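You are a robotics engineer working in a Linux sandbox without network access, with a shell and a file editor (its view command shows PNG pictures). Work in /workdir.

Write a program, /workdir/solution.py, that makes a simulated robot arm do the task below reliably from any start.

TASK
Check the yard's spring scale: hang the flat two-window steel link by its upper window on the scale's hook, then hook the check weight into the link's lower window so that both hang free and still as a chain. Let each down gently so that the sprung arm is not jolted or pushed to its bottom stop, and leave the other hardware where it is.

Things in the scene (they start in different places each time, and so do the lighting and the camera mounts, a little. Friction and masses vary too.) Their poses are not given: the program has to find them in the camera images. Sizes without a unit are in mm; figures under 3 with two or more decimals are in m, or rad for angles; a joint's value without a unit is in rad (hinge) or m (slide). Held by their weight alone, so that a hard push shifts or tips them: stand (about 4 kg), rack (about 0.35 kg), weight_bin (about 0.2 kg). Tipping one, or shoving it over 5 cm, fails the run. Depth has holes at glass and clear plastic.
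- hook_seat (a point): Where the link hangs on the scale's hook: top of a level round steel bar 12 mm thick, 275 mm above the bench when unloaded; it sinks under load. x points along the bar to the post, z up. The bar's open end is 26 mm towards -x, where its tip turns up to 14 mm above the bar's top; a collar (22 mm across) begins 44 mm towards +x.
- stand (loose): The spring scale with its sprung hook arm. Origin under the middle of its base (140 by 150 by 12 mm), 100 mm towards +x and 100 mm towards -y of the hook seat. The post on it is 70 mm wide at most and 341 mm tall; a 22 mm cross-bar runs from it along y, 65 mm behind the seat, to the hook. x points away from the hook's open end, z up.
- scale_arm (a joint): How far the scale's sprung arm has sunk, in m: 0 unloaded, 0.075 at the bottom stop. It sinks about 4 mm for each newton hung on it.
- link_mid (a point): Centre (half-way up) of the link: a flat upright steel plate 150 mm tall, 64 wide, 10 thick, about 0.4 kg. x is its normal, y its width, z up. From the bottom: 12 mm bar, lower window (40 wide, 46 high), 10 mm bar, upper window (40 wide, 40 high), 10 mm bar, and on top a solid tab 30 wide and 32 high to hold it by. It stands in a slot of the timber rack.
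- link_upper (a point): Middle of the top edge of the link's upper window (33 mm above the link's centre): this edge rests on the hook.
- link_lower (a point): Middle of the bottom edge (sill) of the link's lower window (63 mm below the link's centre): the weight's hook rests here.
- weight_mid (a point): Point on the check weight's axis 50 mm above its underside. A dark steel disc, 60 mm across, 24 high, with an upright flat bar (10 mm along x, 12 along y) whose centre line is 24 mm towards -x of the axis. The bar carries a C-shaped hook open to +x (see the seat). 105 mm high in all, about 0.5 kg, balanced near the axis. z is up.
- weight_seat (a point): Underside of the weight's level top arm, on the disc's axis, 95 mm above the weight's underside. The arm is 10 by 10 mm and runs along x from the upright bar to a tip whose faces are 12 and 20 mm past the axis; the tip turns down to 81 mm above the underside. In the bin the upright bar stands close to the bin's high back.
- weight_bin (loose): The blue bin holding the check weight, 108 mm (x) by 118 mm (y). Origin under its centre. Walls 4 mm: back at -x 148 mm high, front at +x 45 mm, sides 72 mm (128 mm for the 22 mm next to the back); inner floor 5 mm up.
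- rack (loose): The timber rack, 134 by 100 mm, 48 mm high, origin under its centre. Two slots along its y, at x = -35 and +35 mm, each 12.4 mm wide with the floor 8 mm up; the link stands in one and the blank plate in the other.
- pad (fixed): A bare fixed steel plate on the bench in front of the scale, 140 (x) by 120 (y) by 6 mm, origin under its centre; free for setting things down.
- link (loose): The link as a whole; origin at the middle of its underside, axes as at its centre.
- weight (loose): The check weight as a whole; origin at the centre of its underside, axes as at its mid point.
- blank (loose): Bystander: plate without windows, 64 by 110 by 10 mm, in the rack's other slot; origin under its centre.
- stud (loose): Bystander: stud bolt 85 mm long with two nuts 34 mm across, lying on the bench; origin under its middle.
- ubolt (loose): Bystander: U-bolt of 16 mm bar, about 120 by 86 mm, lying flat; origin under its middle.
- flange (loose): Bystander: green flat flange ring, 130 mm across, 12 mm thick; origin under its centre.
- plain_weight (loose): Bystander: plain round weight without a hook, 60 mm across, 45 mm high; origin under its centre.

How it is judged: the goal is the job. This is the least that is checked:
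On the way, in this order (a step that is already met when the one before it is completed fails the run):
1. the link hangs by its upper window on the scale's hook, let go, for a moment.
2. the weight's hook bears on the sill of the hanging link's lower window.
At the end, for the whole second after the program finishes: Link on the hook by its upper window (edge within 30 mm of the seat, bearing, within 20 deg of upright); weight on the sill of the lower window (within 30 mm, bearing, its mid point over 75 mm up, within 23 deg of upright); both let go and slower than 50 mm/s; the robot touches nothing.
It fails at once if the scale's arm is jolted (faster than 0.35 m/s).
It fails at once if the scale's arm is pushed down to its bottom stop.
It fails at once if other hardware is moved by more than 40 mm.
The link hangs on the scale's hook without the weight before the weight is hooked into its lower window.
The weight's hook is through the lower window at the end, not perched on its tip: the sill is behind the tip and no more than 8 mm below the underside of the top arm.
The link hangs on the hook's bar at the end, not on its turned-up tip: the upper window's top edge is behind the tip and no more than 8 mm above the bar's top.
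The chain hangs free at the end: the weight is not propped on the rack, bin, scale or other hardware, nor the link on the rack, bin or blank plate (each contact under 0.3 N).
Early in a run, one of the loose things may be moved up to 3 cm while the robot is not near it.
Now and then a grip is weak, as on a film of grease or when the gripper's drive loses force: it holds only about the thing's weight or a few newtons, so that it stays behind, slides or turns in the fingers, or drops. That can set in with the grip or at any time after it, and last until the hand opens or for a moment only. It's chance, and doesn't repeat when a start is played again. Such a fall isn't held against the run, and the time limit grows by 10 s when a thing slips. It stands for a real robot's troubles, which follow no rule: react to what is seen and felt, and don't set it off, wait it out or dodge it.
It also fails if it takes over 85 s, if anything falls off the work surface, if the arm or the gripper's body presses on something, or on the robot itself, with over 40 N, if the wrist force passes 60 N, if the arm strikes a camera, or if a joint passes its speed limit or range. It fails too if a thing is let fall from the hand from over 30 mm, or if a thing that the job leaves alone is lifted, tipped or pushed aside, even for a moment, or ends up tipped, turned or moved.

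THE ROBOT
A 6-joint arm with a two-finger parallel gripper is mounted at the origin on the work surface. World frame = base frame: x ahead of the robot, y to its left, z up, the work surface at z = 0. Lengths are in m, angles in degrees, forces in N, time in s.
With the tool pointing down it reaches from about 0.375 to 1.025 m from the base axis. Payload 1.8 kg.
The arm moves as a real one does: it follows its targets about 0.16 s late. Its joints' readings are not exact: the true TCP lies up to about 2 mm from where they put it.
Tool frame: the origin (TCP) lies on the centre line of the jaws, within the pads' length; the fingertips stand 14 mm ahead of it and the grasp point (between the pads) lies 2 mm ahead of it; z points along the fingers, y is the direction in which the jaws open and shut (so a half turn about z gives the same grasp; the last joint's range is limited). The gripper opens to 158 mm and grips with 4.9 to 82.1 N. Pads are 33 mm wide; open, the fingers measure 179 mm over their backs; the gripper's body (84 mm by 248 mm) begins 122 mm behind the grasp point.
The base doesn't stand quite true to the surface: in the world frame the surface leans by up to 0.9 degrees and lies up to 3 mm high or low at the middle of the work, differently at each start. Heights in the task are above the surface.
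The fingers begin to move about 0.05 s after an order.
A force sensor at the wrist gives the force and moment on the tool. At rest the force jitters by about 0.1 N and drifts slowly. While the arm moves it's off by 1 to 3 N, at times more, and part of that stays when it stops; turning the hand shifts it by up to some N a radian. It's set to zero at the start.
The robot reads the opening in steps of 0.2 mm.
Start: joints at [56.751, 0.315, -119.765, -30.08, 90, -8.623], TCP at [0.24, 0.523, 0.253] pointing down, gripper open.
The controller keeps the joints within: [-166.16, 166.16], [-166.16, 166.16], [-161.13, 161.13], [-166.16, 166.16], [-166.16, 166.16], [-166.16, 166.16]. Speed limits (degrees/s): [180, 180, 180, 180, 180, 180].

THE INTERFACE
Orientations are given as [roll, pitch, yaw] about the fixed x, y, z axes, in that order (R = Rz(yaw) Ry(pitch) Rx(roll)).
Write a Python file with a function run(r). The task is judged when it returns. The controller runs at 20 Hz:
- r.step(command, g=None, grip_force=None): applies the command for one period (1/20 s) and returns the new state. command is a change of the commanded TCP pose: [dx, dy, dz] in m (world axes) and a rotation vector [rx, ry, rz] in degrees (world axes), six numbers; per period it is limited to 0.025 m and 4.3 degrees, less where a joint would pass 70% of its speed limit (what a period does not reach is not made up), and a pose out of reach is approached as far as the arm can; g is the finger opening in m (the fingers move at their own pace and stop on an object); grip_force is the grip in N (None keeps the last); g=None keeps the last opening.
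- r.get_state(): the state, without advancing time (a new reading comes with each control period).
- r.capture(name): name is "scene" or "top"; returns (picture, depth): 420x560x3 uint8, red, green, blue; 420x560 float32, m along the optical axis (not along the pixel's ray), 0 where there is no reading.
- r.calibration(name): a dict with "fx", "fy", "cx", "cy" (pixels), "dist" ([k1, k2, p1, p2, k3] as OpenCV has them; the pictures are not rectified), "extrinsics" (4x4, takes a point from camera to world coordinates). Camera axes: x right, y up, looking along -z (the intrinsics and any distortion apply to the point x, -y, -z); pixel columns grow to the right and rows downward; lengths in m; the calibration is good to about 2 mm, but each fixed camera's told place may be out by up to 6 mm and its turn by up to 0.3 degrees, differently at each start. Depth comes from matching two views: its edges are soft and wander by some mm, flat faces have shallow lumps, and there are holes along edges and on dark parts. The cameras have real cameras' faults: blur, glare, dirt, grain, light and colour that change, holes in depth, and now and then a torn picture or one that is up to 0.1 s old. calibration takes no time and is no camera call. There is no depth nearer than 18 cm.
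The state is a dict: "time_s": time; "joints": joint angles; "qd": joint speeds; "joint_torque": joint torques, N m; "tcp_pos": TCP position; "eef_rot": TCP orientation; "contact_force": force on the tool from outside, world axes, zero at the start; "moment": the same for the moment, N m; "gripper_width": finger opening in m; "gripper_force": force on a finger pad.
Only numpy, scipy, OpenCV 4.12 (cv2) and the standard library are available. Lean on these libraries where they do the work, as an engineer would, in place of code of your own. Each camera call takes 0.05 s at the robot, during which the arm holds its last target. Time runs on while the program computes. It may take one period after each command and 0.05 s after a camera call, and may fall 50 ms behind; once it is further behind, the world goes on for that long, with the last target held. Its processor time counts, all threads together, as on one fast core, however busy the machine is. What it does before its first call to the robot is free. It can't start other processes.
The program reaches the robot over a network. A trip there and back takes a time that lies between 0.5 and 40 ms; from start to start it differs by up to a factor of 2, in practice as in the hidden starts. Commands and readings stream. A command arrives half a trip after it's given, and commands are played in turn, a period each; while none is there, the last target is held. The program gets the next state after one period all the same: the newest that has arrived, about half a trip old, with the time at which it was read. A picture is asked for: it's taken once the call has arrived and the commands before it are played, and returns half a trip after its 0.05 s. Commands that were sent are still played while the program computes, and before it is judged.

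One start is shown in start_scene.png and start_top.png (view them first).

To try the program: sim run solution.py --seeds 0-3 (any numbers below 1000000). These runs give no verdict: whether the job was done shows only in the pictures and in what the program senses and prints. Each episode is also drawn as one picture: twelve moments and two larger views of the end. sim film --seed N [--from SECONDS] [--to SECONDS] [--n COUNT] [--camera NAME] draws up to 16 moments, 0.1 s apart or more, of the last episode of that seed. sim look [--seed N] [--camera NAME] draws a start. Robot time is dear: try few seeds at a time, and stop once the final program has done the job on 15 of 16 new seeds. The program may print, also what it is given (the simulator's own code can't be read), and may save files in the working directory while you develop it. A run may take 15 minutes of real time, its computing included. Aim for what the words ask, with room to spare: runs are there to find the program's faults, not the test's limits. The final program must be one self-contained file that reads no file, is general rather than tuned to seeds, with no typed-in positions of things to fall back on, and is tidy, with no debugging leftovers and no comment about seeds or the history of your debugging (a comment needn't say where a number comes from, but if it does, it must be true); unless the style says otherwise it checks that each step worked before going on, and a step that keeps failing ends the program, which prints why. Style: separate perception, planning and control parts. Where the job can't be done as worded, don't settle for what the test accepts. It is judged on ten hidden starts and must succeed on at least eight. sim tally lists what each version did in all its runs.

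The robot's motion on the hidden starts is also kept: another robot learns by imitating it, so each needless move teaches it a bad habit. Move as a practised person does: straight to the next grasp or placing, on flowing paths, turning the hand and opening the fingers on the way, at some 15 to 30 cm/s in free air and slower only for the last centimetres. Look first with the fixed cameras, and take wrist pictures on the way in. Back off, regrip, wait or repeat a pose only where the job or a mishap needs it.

View /workdir/start_scene.png

View /workdir/start_top.png

```bash
cd /workdir; ls -la; sim --help; sim run --help; sim look --help; sim film --help; nproc; python3 -c "import numpy,scipy,cv2;print(numpy.__version__,scipy.__version__,cv2.__version__)"; python3 -c "import matplotlib"
```

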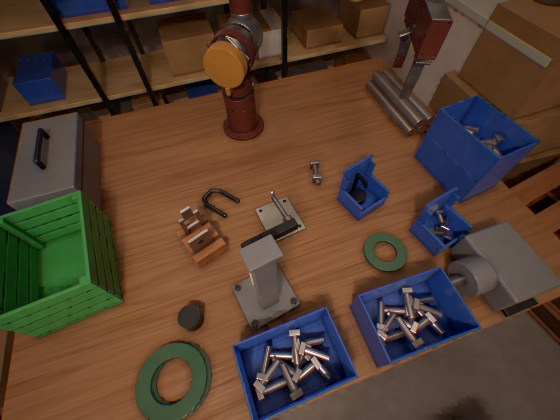

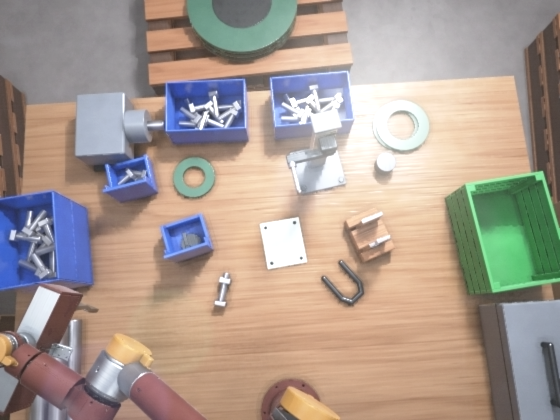

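```text
total 616
drwxr-xr-x  3 agent agent   4096 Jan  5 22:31 .
drwxr-xr-x 23 root  root    4096 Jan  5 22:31 ..
drwxr-xr-x  2 agent agent   4096 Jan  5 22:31 pics
-rw-r--r--  1 agent agent 320542 Jan  1  1970 start_scene.png
-rw-r--r--  1 agent agent 294243 Jan  1  1970 start_top.png
usage: sim [-h] {run,look,film,tally} ...

positional arguments:
  {run,look,film,tally}

options:
  -h, --help            show this help message and exit
usage: sim run [-h] [--seeds SEEDS] [--film] program

positional arguments:
  program

options:
  -h, --help     show this help message and exit
  --seeds SEEDS
  --film
usage: sim look [-h] [--seed SEED] [--camera CAMERA]

options:
  -h, --help       show this help message and exit
  --seed SEED
  --camera CAMERA
usage: sim film [-h] [--seed SEED] [--from START] [--to STOP] [--n N]
                [--camera CAMERA]

options:
  -h, --help       show this help message and exit
  --seed SEED
  --from START
  --to STOP
  --n N
  --camera CAMERA
4
2.3.5 1.16.1 4.12.0
Traceback (most recent call last):
  File "<string>", line 1, in <module>
    import matplotlib
ModuleNotFoundError: No module named 'matplotlib'
```

```bash
cd /workdir; mkdir -p data; cat > cap.py <<'E'
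import numpy as np, pickle, time, os
def run(r):
    d={'state':r.get_state()}
    for c in ('scene','top'):
        d[c+'_cal']=r.calibration(c)
        d[c]=[r.capture(c) for i in range(6)]
    n=len([f for f in os.listdir('data') if f.startswith('s')])
    k="%.5f"%d['top_cal']['extrinsics'][0][3]
    pickle.dump(d,open('data/s_%s.pkl'%k,'wb'))
    print(k,d['state'],d['top_cal'],d['scene_cal'],r.get_state()['time_s'])
E
time sim run cap.py --seeds 0-7; ls data pics; sim tally
```

```text
seed 0: ran (2.01 s)
  peaks (forces smoothed over 0.04 s; joint_speed as a share of its limit): {'wrist_N': 2.53, 'joint_speed': 0.01}
  printed:
    0.27722 {'time_s': 0.0, 'joints': array([  56.75641635,    0.58070865, -120.2863704 ,  -29.74566409,
             90.00630009,   -8.6235064 ]), 'qd': array([-0.24004153,  0.92528789, -1.81102283,  1.22884987, -0.41274168,
            0.01279259]), 'joint_torque': array([-3.91863684e-02, -2.48050898e+01,  2.38404504e+01, -5.29768902e+00,
           -1.06873463e-02,  3.65303585e-03]), 'tcp_pos': array([0.23589368, 0.5172407 , 0.24362946]), 'eef_rot': array([-179.82560413,    1.10779108,   65.38154708]), 'contact_force': array([0., 0., 0.]), 'moment': array([-8.65814297e-05, -1.21822838e-03,  7.36919014e-04]), 'gripper_force': 0.0, 'gripper_width': 0.157878} {'fx': 472.15000000000003, 'fy': 472.15000000000003, 'cx': 279.5, 'cy': 209.5, 'dist': array([0., 0., 0., 0., 0.]), 'extrinsics': array([[ 0.02165666,  0.97972402, -0.1991779 ,  0.27722332],
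           [-0.99975359,  0.02025116, -0.00909128, -0.02894192],
           [-0.00487336,  0.19932571,  0.97992118,  1.44042954],
           [ 0.        ,  0.        ,  0.        ,  1.        ]])} {'fx': 288.3222222222222, 'fy': 288.3222222222222, 'cx': 279.5, 'cy': 209.5, 'dist': array([-0.0091,  0.0116,  0.    ,  0.    ,  0.    ]), 'extrinsics': array([[ 0.38259416, -0.76771218,  0.51404252,  0.94345721],
           [ 0.92382894,  0.31021999, -0.22428474, -0.20292165],
           [ 0.01271986,  0.56069739,  0.82792309,  0.83961648],
           [ 0.        ,  0.        ,  0.        ,  1.        ]])} 0.7083
seed 1: ran (2.07 s)
  peaks (forces smoothed over 0.04 s; joint_speed as a share of its limit): {'wrist_N': 0.14, 'joint_speed': 0.0}
  printed:
    0.29386 {'time_s': 0.0, 'joints': array([  56.76031729,    0.31627612, -119.77693931,  -29.6958558 ,
             90.0073167 ,   -8.6229414 ]), 'qd': array([-0.16379202,  0.0049624 , -0.00392117, -0.02152493, -0.1352054 ,
            0.09912777]), 'joint_torque': array([-3.32426845e-01, -3.78547960e+01,  3.10917187e+01, -5.51279688e+00,
           -1.18017068e-02,  8.08122410e-03]), 'tcp_pos': array([0.23833593, 0.52104643, 0.25104767]), 'eef_rot': array([-179.93318846,    0.39177097,   65.38346174]), 'contact_force': array([0., 0., 0.]), 'moment': array([0.01411996, 0.00941276, 0.00532056]), 'gripper_force': 0.0, 'gripper_width': 0.157878} {'fx': 472.15000000000003, 'fy': 472.15000000000003, 'cx': 279.5, 'cy': 209.5, 'dist': array([0., 0., 0., 0., 0.]), 'extrinsics': array([[-1.08590934e-01,  9.75209351e-01, -1.92807496e-01,
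             2.93855833e-01],
           [-9.94086306e-01, -1.06401443e-01,  2.17059931e-02,
             4.92702953e-03],
           [ 6.52891679e-04,  1.94024365e-01,  9.80996493e-01,
             1.42265227e+00],
           [ 0.00000000e+00,  0.00000000e+00,  0.00000000e+00,
             1.00000000e+00]])} {'fx': 288.3222222222222, 'fy': 288.3222222222222, 'cx': 279.5, 'cy': 209.5, 'dist': array([-0.0091,  0.0116,  0.    ,  0.    ,  0.    ]), 'extrinsics': array([[ 0.39175838, -0.78228587,  0.48430795,  0.93778113],
           [ 0.91994827,  0.34154465, -0.19246409, -0.17446873],
           [-0.01485085,  0.52093768,  0.85346552,  0.83414378],
           [ 0.        ,  0.        ,  0.        ,  1.        ]])} 0.7667
seed 2: ran (2.06 s)
  peaks (forces smoothed over 0.04 s; joint_speed as a share of its limit): {'wrist_N': 2.51, 'joint_speed': 0.01}
  printed:
    0.27027 {'time_s': 0.0, 'joints': array([  56.75506146,    0.5822251 , -120.28544867,  -29.74342325,
             90.00514185,   -8.62294048]), 'qd': array([-0.31593215,  0.91885955, -1.65353395,  1.3578727 , -0.30832754,
           -0.04703839]), 'joint_torque': array([ 3.21348389e-02, -2.49387794e+01,  2.37953228e+01, -5.28901434e+00,
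           -7.26847194e-03, -6.12397242e-03]), 'tcp_pos': array([0.23590814, 0.51722779, 0.24361596]), 'eef_rot': array([-179.82633492,    1.11076995,   65.37963494]), 'contact_force': array([0., 0., 0.]), 'moment': array([-0.00021676,  0.00205132,  0.00154689]), 'gripper_force': 0.0, 'gripper_width': 0.157878} {'fx': 472.15000000000003, 'fy': 472.15000000000003, 'cx': 279.5, 'cy': 209.5, 'dist': array([0., 0., 0., 0., 0.]), 'extrinsics': array([[ 0.13349551,  0.97004897, -0.20293828,  0.27026661],
           [-0.99099483,  0.12851026, -0.03760805, -0.03968046],
           [-0.010402  ,  0.20613129,  0.97846905,  1.41940343],
           [ 0.        ,  0.        ,  0.        ,  1.        ]])} {'fx': 288.3222222222222, 'fy': 288.3222222222222, 'cx': 279.5, 'cy': 209.5, 'dist': array([-0.0091,  0.0116,  0.    ,  0.    ,  0.    ]), 'extrinsics': array([[ 0.39473148, -0.7784553 ,  0.48805163,  0.91355652],
           [ 0.91855058,  0.32205909, -0.22922211, -0.17833068],
           [ 0.02125771,  0.53878129,  0.84217743,  0.83185902],
           [ 0.        ,  0.        ,  0.        ,  1.        ]])} 0.75
seed 3: ran (2.01 s)
  peaks (forces smoothed over 0.04 s; joint_speed as a share of its limit): {'wrist_N': 2.52, 'joint_speed': 0.01}
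  printed:
    0.28184 {'time_s': 0.0, 'joints': array([  56.74646038,    0.58333783, -120.28542337,  -29.74409823,
             89.99665589,   -8.62317771]), 'qd': array([-0.34514794,  0.9966517 , -1.66379272,  1.29464823, -0.37893344,
           -0.0275696 ]), 'joint_torque': array([ 3.80527509e-01, -2.50306997e+01,  2.37839824e+01, -5.27156865e+00,
            2.49934704e-02, -8.71462061e-04]), 'tcp_pos': array([0.23602325, 0.51717083, 0.24360758]), 'eef_rot': array([-179.83465842,    1.11244935,   65.3712761 ]), 'contact_force': array([0., 0., 0.]), 'moment': array([-0.01111586,  0.00174105,  0.0084739 ]), 'gripper_force': 0.0, 'gripper_width': 0.157878} {'fx': 472.15000000000003, 'fy': 472.15000000000003, 'cx': 279.5, 'cy': 209.5, 'dist': array([0., 0., 0., 0., 0.]), 'extrinsics': array([[ 0.0139374 ,  0.98401131, -0.17755984,  0.28183979],
           [-0.9998609 ,  0.01208829, -0.01149156, -0.03597182],
           [-0.00916143,  0.1776953 ,  0.98404291,  1.44678319],
           [ 0.        ,  0.        ,  0.        ,  1.        ]])} {'fx': 288.3222222222222, 'fy': 288.3222222222222, 'cx': 279.5, 'cy': 209.5, 'dist': array([-0.0091,  0.0116,  0.    ,  0.    ,  0.    ]), 'extrinsics': array([[ 0.35601746, -0.79210661,  0.49580106,  0.92051883],
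           [ 0.93446178,  0.29852203, -0.19407671, -0.1726913 ],
           [ 0.0057219 ,  0.53240184,  0.84647241,  0.83552791],
           [ 0.        ,  0.        ,  0.        ,  1.        ]])} 0.7083
seed 4: ran (2.02 s)
  peaks (forces smoothed over 0.04 s; joint_speed as a share of its limit): {'wrist_N': 0.27, 'joint_speed': 0.0}
  printed:
    0.30439 {'time_s': 0.0, 'joints': array([  56.76117129,    0.59888079, -119.77980214,  -29.70026525,
             90.00909286,   -8.62320173]), 'qd': array([-1.94544011e-01,  1.80341469e-02,  9.72995904e-02, -2.34135664e-02,
           -3.46929329e-01,  2.61699878e-04]), 'joint_torque': array([-2.31739970e-01, -2.45798077e+01,  3.08552869e+01, -5.47481965e+00,
           -1.99425583e-02, -4.70838897e-03]), 'tcp_pos': array([0.23817189, 0.520828  , 0.24824151]), 'eef_rot': array([-179.88928626,    0.66938498,   65.38496593]), 'contact_force': array([0., 0., 0.]), 'moment': array([ 0.00197187, -0.00368805,  0.01725825]), 'gripper_force': 0.0, 'gripper_width': 0.157878} {'fx': 472.15000000000003, 'fy': 472.15000000000003, 'cx': 279.5, 'cy': 209.5, 'dist': array([0., 0., 0., 0., 0.]), 'extrinsics': array([[-0.03078812,  0.98123682, -0.19033234,  0.30438862],
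           [-0.99952331, -0.03066089,  0.00361392, -0.02033501],
           [-0.00228964,  0.19035287,  0.98171306,  1.44787713],
           [ 0.        ,  0.        ,  0.        ,  1.        ]])} {'fx': 288.3222222222222, 'fy': 288.3222222222222, 'cx': 279.5, 'cy': 209.5, 'dist': array([-0.0091,  0.0116,  0.    ,  0.    ,  0.    ]), 'extrinsics': array([[ 0.32181933, -0.75746389,  0.56804998,  0.96523526],
           [ 0.94678608,  0.25407938, -0.19758491, -0.1777075 ],
           [ 0.00533365,  0.60140845,  0.79892392,  0.82840515],
           [ 0.        ,  0.        ,  0.        ,  1.        ]])} 0.7167
seed 5: ran (2.02 s)
  peaks (forces smoothed over 0.04 s; joint_speed as a share of its limit): {'wrist_N': 2.52, 'joint_speed': 0.01}
  printed:
    0.28049 {'time_s': 0.0, 'joints': array([  56.757011  ,    0.58209385, -120.28532143,  -29.74360789,
             90.00783963,   -8.6233707 ]), 'qd': array([-0.2648361 ,  1.03815997, -1.69545413,  1.19556687, -0.3430505 ,
            0.00237074]), 'joint_torque': array([-5.72603807e-02, -2.49703599e+01,  2.37744845e+01, -5.28197390e+00,
           -2.53214410e-02,  4.20414686e-03]), 'tcp_pos': array([0.2358803 , 0.5172452 , 0.24361911]), 'eef_rot': array([-179.82372579,    1.10992603,   65.38201224]), 'contact_force': array([0., 0., 0.]), 'moment': array([-0.01660918, -0.00584163, -0.001417  ]), 'gripper_force': 0.0, 'gripper_width': 0.157878} {'fx': 472.15000000000003, 'fy': 472.15000000000003, 'cx': 279.5, 'cy': 209.5, 'dist': array([0., 0., 0., 0., 0.]), 'extrinsics': array([[-0.00684617,  0.98154176, -0.19112535,  0.2804918 ],
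           [-0.99994529, -0.00823128, -0.00645409, -0.03516851],
           [-0.00790817,  0.19107071,  0.98154442,  1.44982312],
           [ 0.        ,  0.        ,  0.        ,  1.        ]])} {'fx': 288.3222222222222, 'fy': 288.3222222222222, 'cx': 279.5, 'cy': 209.5, 'dist': array([-0.0091,  0.0116,  0.    ,  0.    ,  0.    ]), 'extrinsics': array([[ 0.35605521, -0.77507603,  0.52199792,  0.9556497 ],
           [ 0.93441401,  0.28947691, -0.20754176, -0.18702447],
           [ 0.0097543 ,  0.5616585 ,  0.82731166,  0.83157827],
           [ 0.        ,  0.        ,  0.        ,  1.        ]])} 0.725
seed 6: ran (2.02 s)
  peaks (forces smoothed over 0.04 s; joint_speed as a share of its limit): {'wrist_N': 2.53, 'joint_speed': 0.01}
  printed:
    0.28703 {'time_s': 0.0, 'joints': array([  56.76271429,    0.57621464, -120.28957427,  -29.74232072,
             90.01028464,   -8.62295922]), 'qd': array([-0.31347985,  1.01281592, -1.70730358,  1.27571857, -0.3492183 ,
            0.02564382]), 'joint_torque': array([-3.04126625e-01, -2.44614960e+01,  2.39718414e+01, -5.29944259e+00,
           -1.30159143e-02,  3.95612275e-03]), 'tcp_pos': array([0.23579734, 0.51724333, 0.24363104]), 'eef_rot': array([-179.82136729,    1.10922535,   65.38730186]), 'contact_force': array([0., 0., 0.]), 'moment': array([ 0.00205433, -0.01111513,  0.00766429]), 'gripper_force': 0.0, 'gripper_width': 0.157878} {'fx': 472.15000000000003, 'fy': 472.15000000000003, 'cx': 279.5, 'cy': 209.5, 'dist': array([0., 0., 0., 0., 0.]), 'extrinsics': array([[-0.01580311,  0.97815936, -0.20725476,  0.28703368],
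           [-0.99986752, -0.01465146,  0.00709057, -0.01599547],
           [ 0.00389912,  0.20733936,  0.97826131,  1.4230057 ],
           [ 0.        ,  0.        ,  0.        ,  1.        ]])} {'fx': 288.3222222222222, 'fy': 288.3222222222222, 'cx': 279.5, 'cy': 209.5, 'dist': array([-0.0091,  0.0116,  0.    ,  0.    ,  0.    ]), 'extrinsics': array([[ 0.32922676, -0.78162749,  0.52978128,  0.95430437],
           [ 0.94421195,  0.26741956, -0.1922253 , -0.17014347],
           [ 0.0085747 ,  0.56351153,  0.8260637 ,  0.84115927],
           [ 0.        ,  0.        ,  0.        ,  1.        ]])} 0.725
seed 7: ran (2.05 s)
  peaks (forces smoothed over 0.04 s; joint_speed as a share of its limit): {'wrist_N': 0.24, 'joint_speed': 0.0}
  printed:
    0.25245 {'time_s': 0.0, 'joints': array([  56.75201061,    0.6072115 , -119.78015199,  -29.70289898,
             90.00486952,   -8.62333024]), 'qd': array([-0.24168488,  0.01355036,  0.12499953,  0.09962435, -0.25398827,
           -0.0605482 ]), 'joint_torque': array([ 1.42038449e-01, -2.52971431e+01,  3.05334493e+01, -5.42493972e+00,
           -8.30789776e-03, -1.19634963e-02]), 'tcp_pos': array([0.23827436, 0.52078004, 0.24816479]), 'eef_rot': array([-179.89255357,    0.67599644,   65.37594562]), 'contact_force': array([0., 0., 0.]), 'moment': array([ 0.01309834, -0.00456553, -0.01209375]), 'gripper_force': 0.0, 'gripper_width': 0.157878} {'fx': 472.15000000000003, 'fy': 472.15000000000003, 'cx': 279.5, 'cy': 209.5, 'dist': array([0., 0., 0., 0., 0.]), 'extrinsics': array([[ 0.10039756,  0.96943176, -0.22388032,  0.25244862],
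           [-0.99493571,  0.09673074, -0.02731489, -0.03416681],
           [-0.00482381,  0.22548888,  0.9742338 ,  1.42681754],
           [ 0.        ,  0.        ,  0.        ,  1.        ]])} {'fx': 288.3222222222222, 'fy': 288.3222222222222, 'cx': 279.5, 'cy': 209.5, 'dist': array([-0.0091,  0.0116,  0.    ,  0.    ,  0.    ]), 'extrinsics': array([[ 0.42892796, -0.7618139 ,  0.48544865,  0.91073444],
           [ 0.903337  ,  0.36276978, -0.22886754, -0.19766733],
           [-0.00175162,  0.53669141,  0.84377678,  0.81682342],
           [ 0.        ,  0.        ,  0.        ,  1.        ]])} 0.75
8 run
data:
s_0.25245.pkl
s_0.27027.pkl
s_0.27722.pkl
s_0.28049.pkl
s_0.28184.pkl
s_0.28703.pkl
s_0.29386.pkl
s_0.30439.pkl

pics:
version 1, cap.py: 8 runs, on seeds 0-7; peak wrist force 2 N, highest fall 0 mm, largest shift of a thing to be left alone 0 mm
The program as it stands hasn't run.

real	0m16.790s
user	0m0.029s
sys	0m0.000s
```

```bash
cd /workdir; i=0; for k in 0.27722 0.29386 0.27027 0.28184 0.30439 0.28049 0.28703 0.25245; do mv data/s_$k.pkl data/d$i.pkl; i=$((i+1)); done
cat > v.py <<'E'
import pickle,numpy as np,cv2
D=[pickle.load(open(f'data/d{i}.pkl','rb')) for i in range(8)]
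for c,box in (('top',(110,70,470,330)),('scene',(130,120,490,380))):
    ims=[cv2.resize(d[c][0][0][box[1]:box[3],box[0]:box[2],::-1],None,fx=1.4,fy=1.4,interpolation=cv2.INTER_CUBIC) for d in D]
    ims.append(ims[0]*0)
    cv2.imwrite(f'{c}_all.png',np.vstack([np.hstack(ims[i:i+3]) for i in (0,3,6)]))
E
python3 v.py
```

View /workdir/top_all.png

View /workdir/scene_all.png

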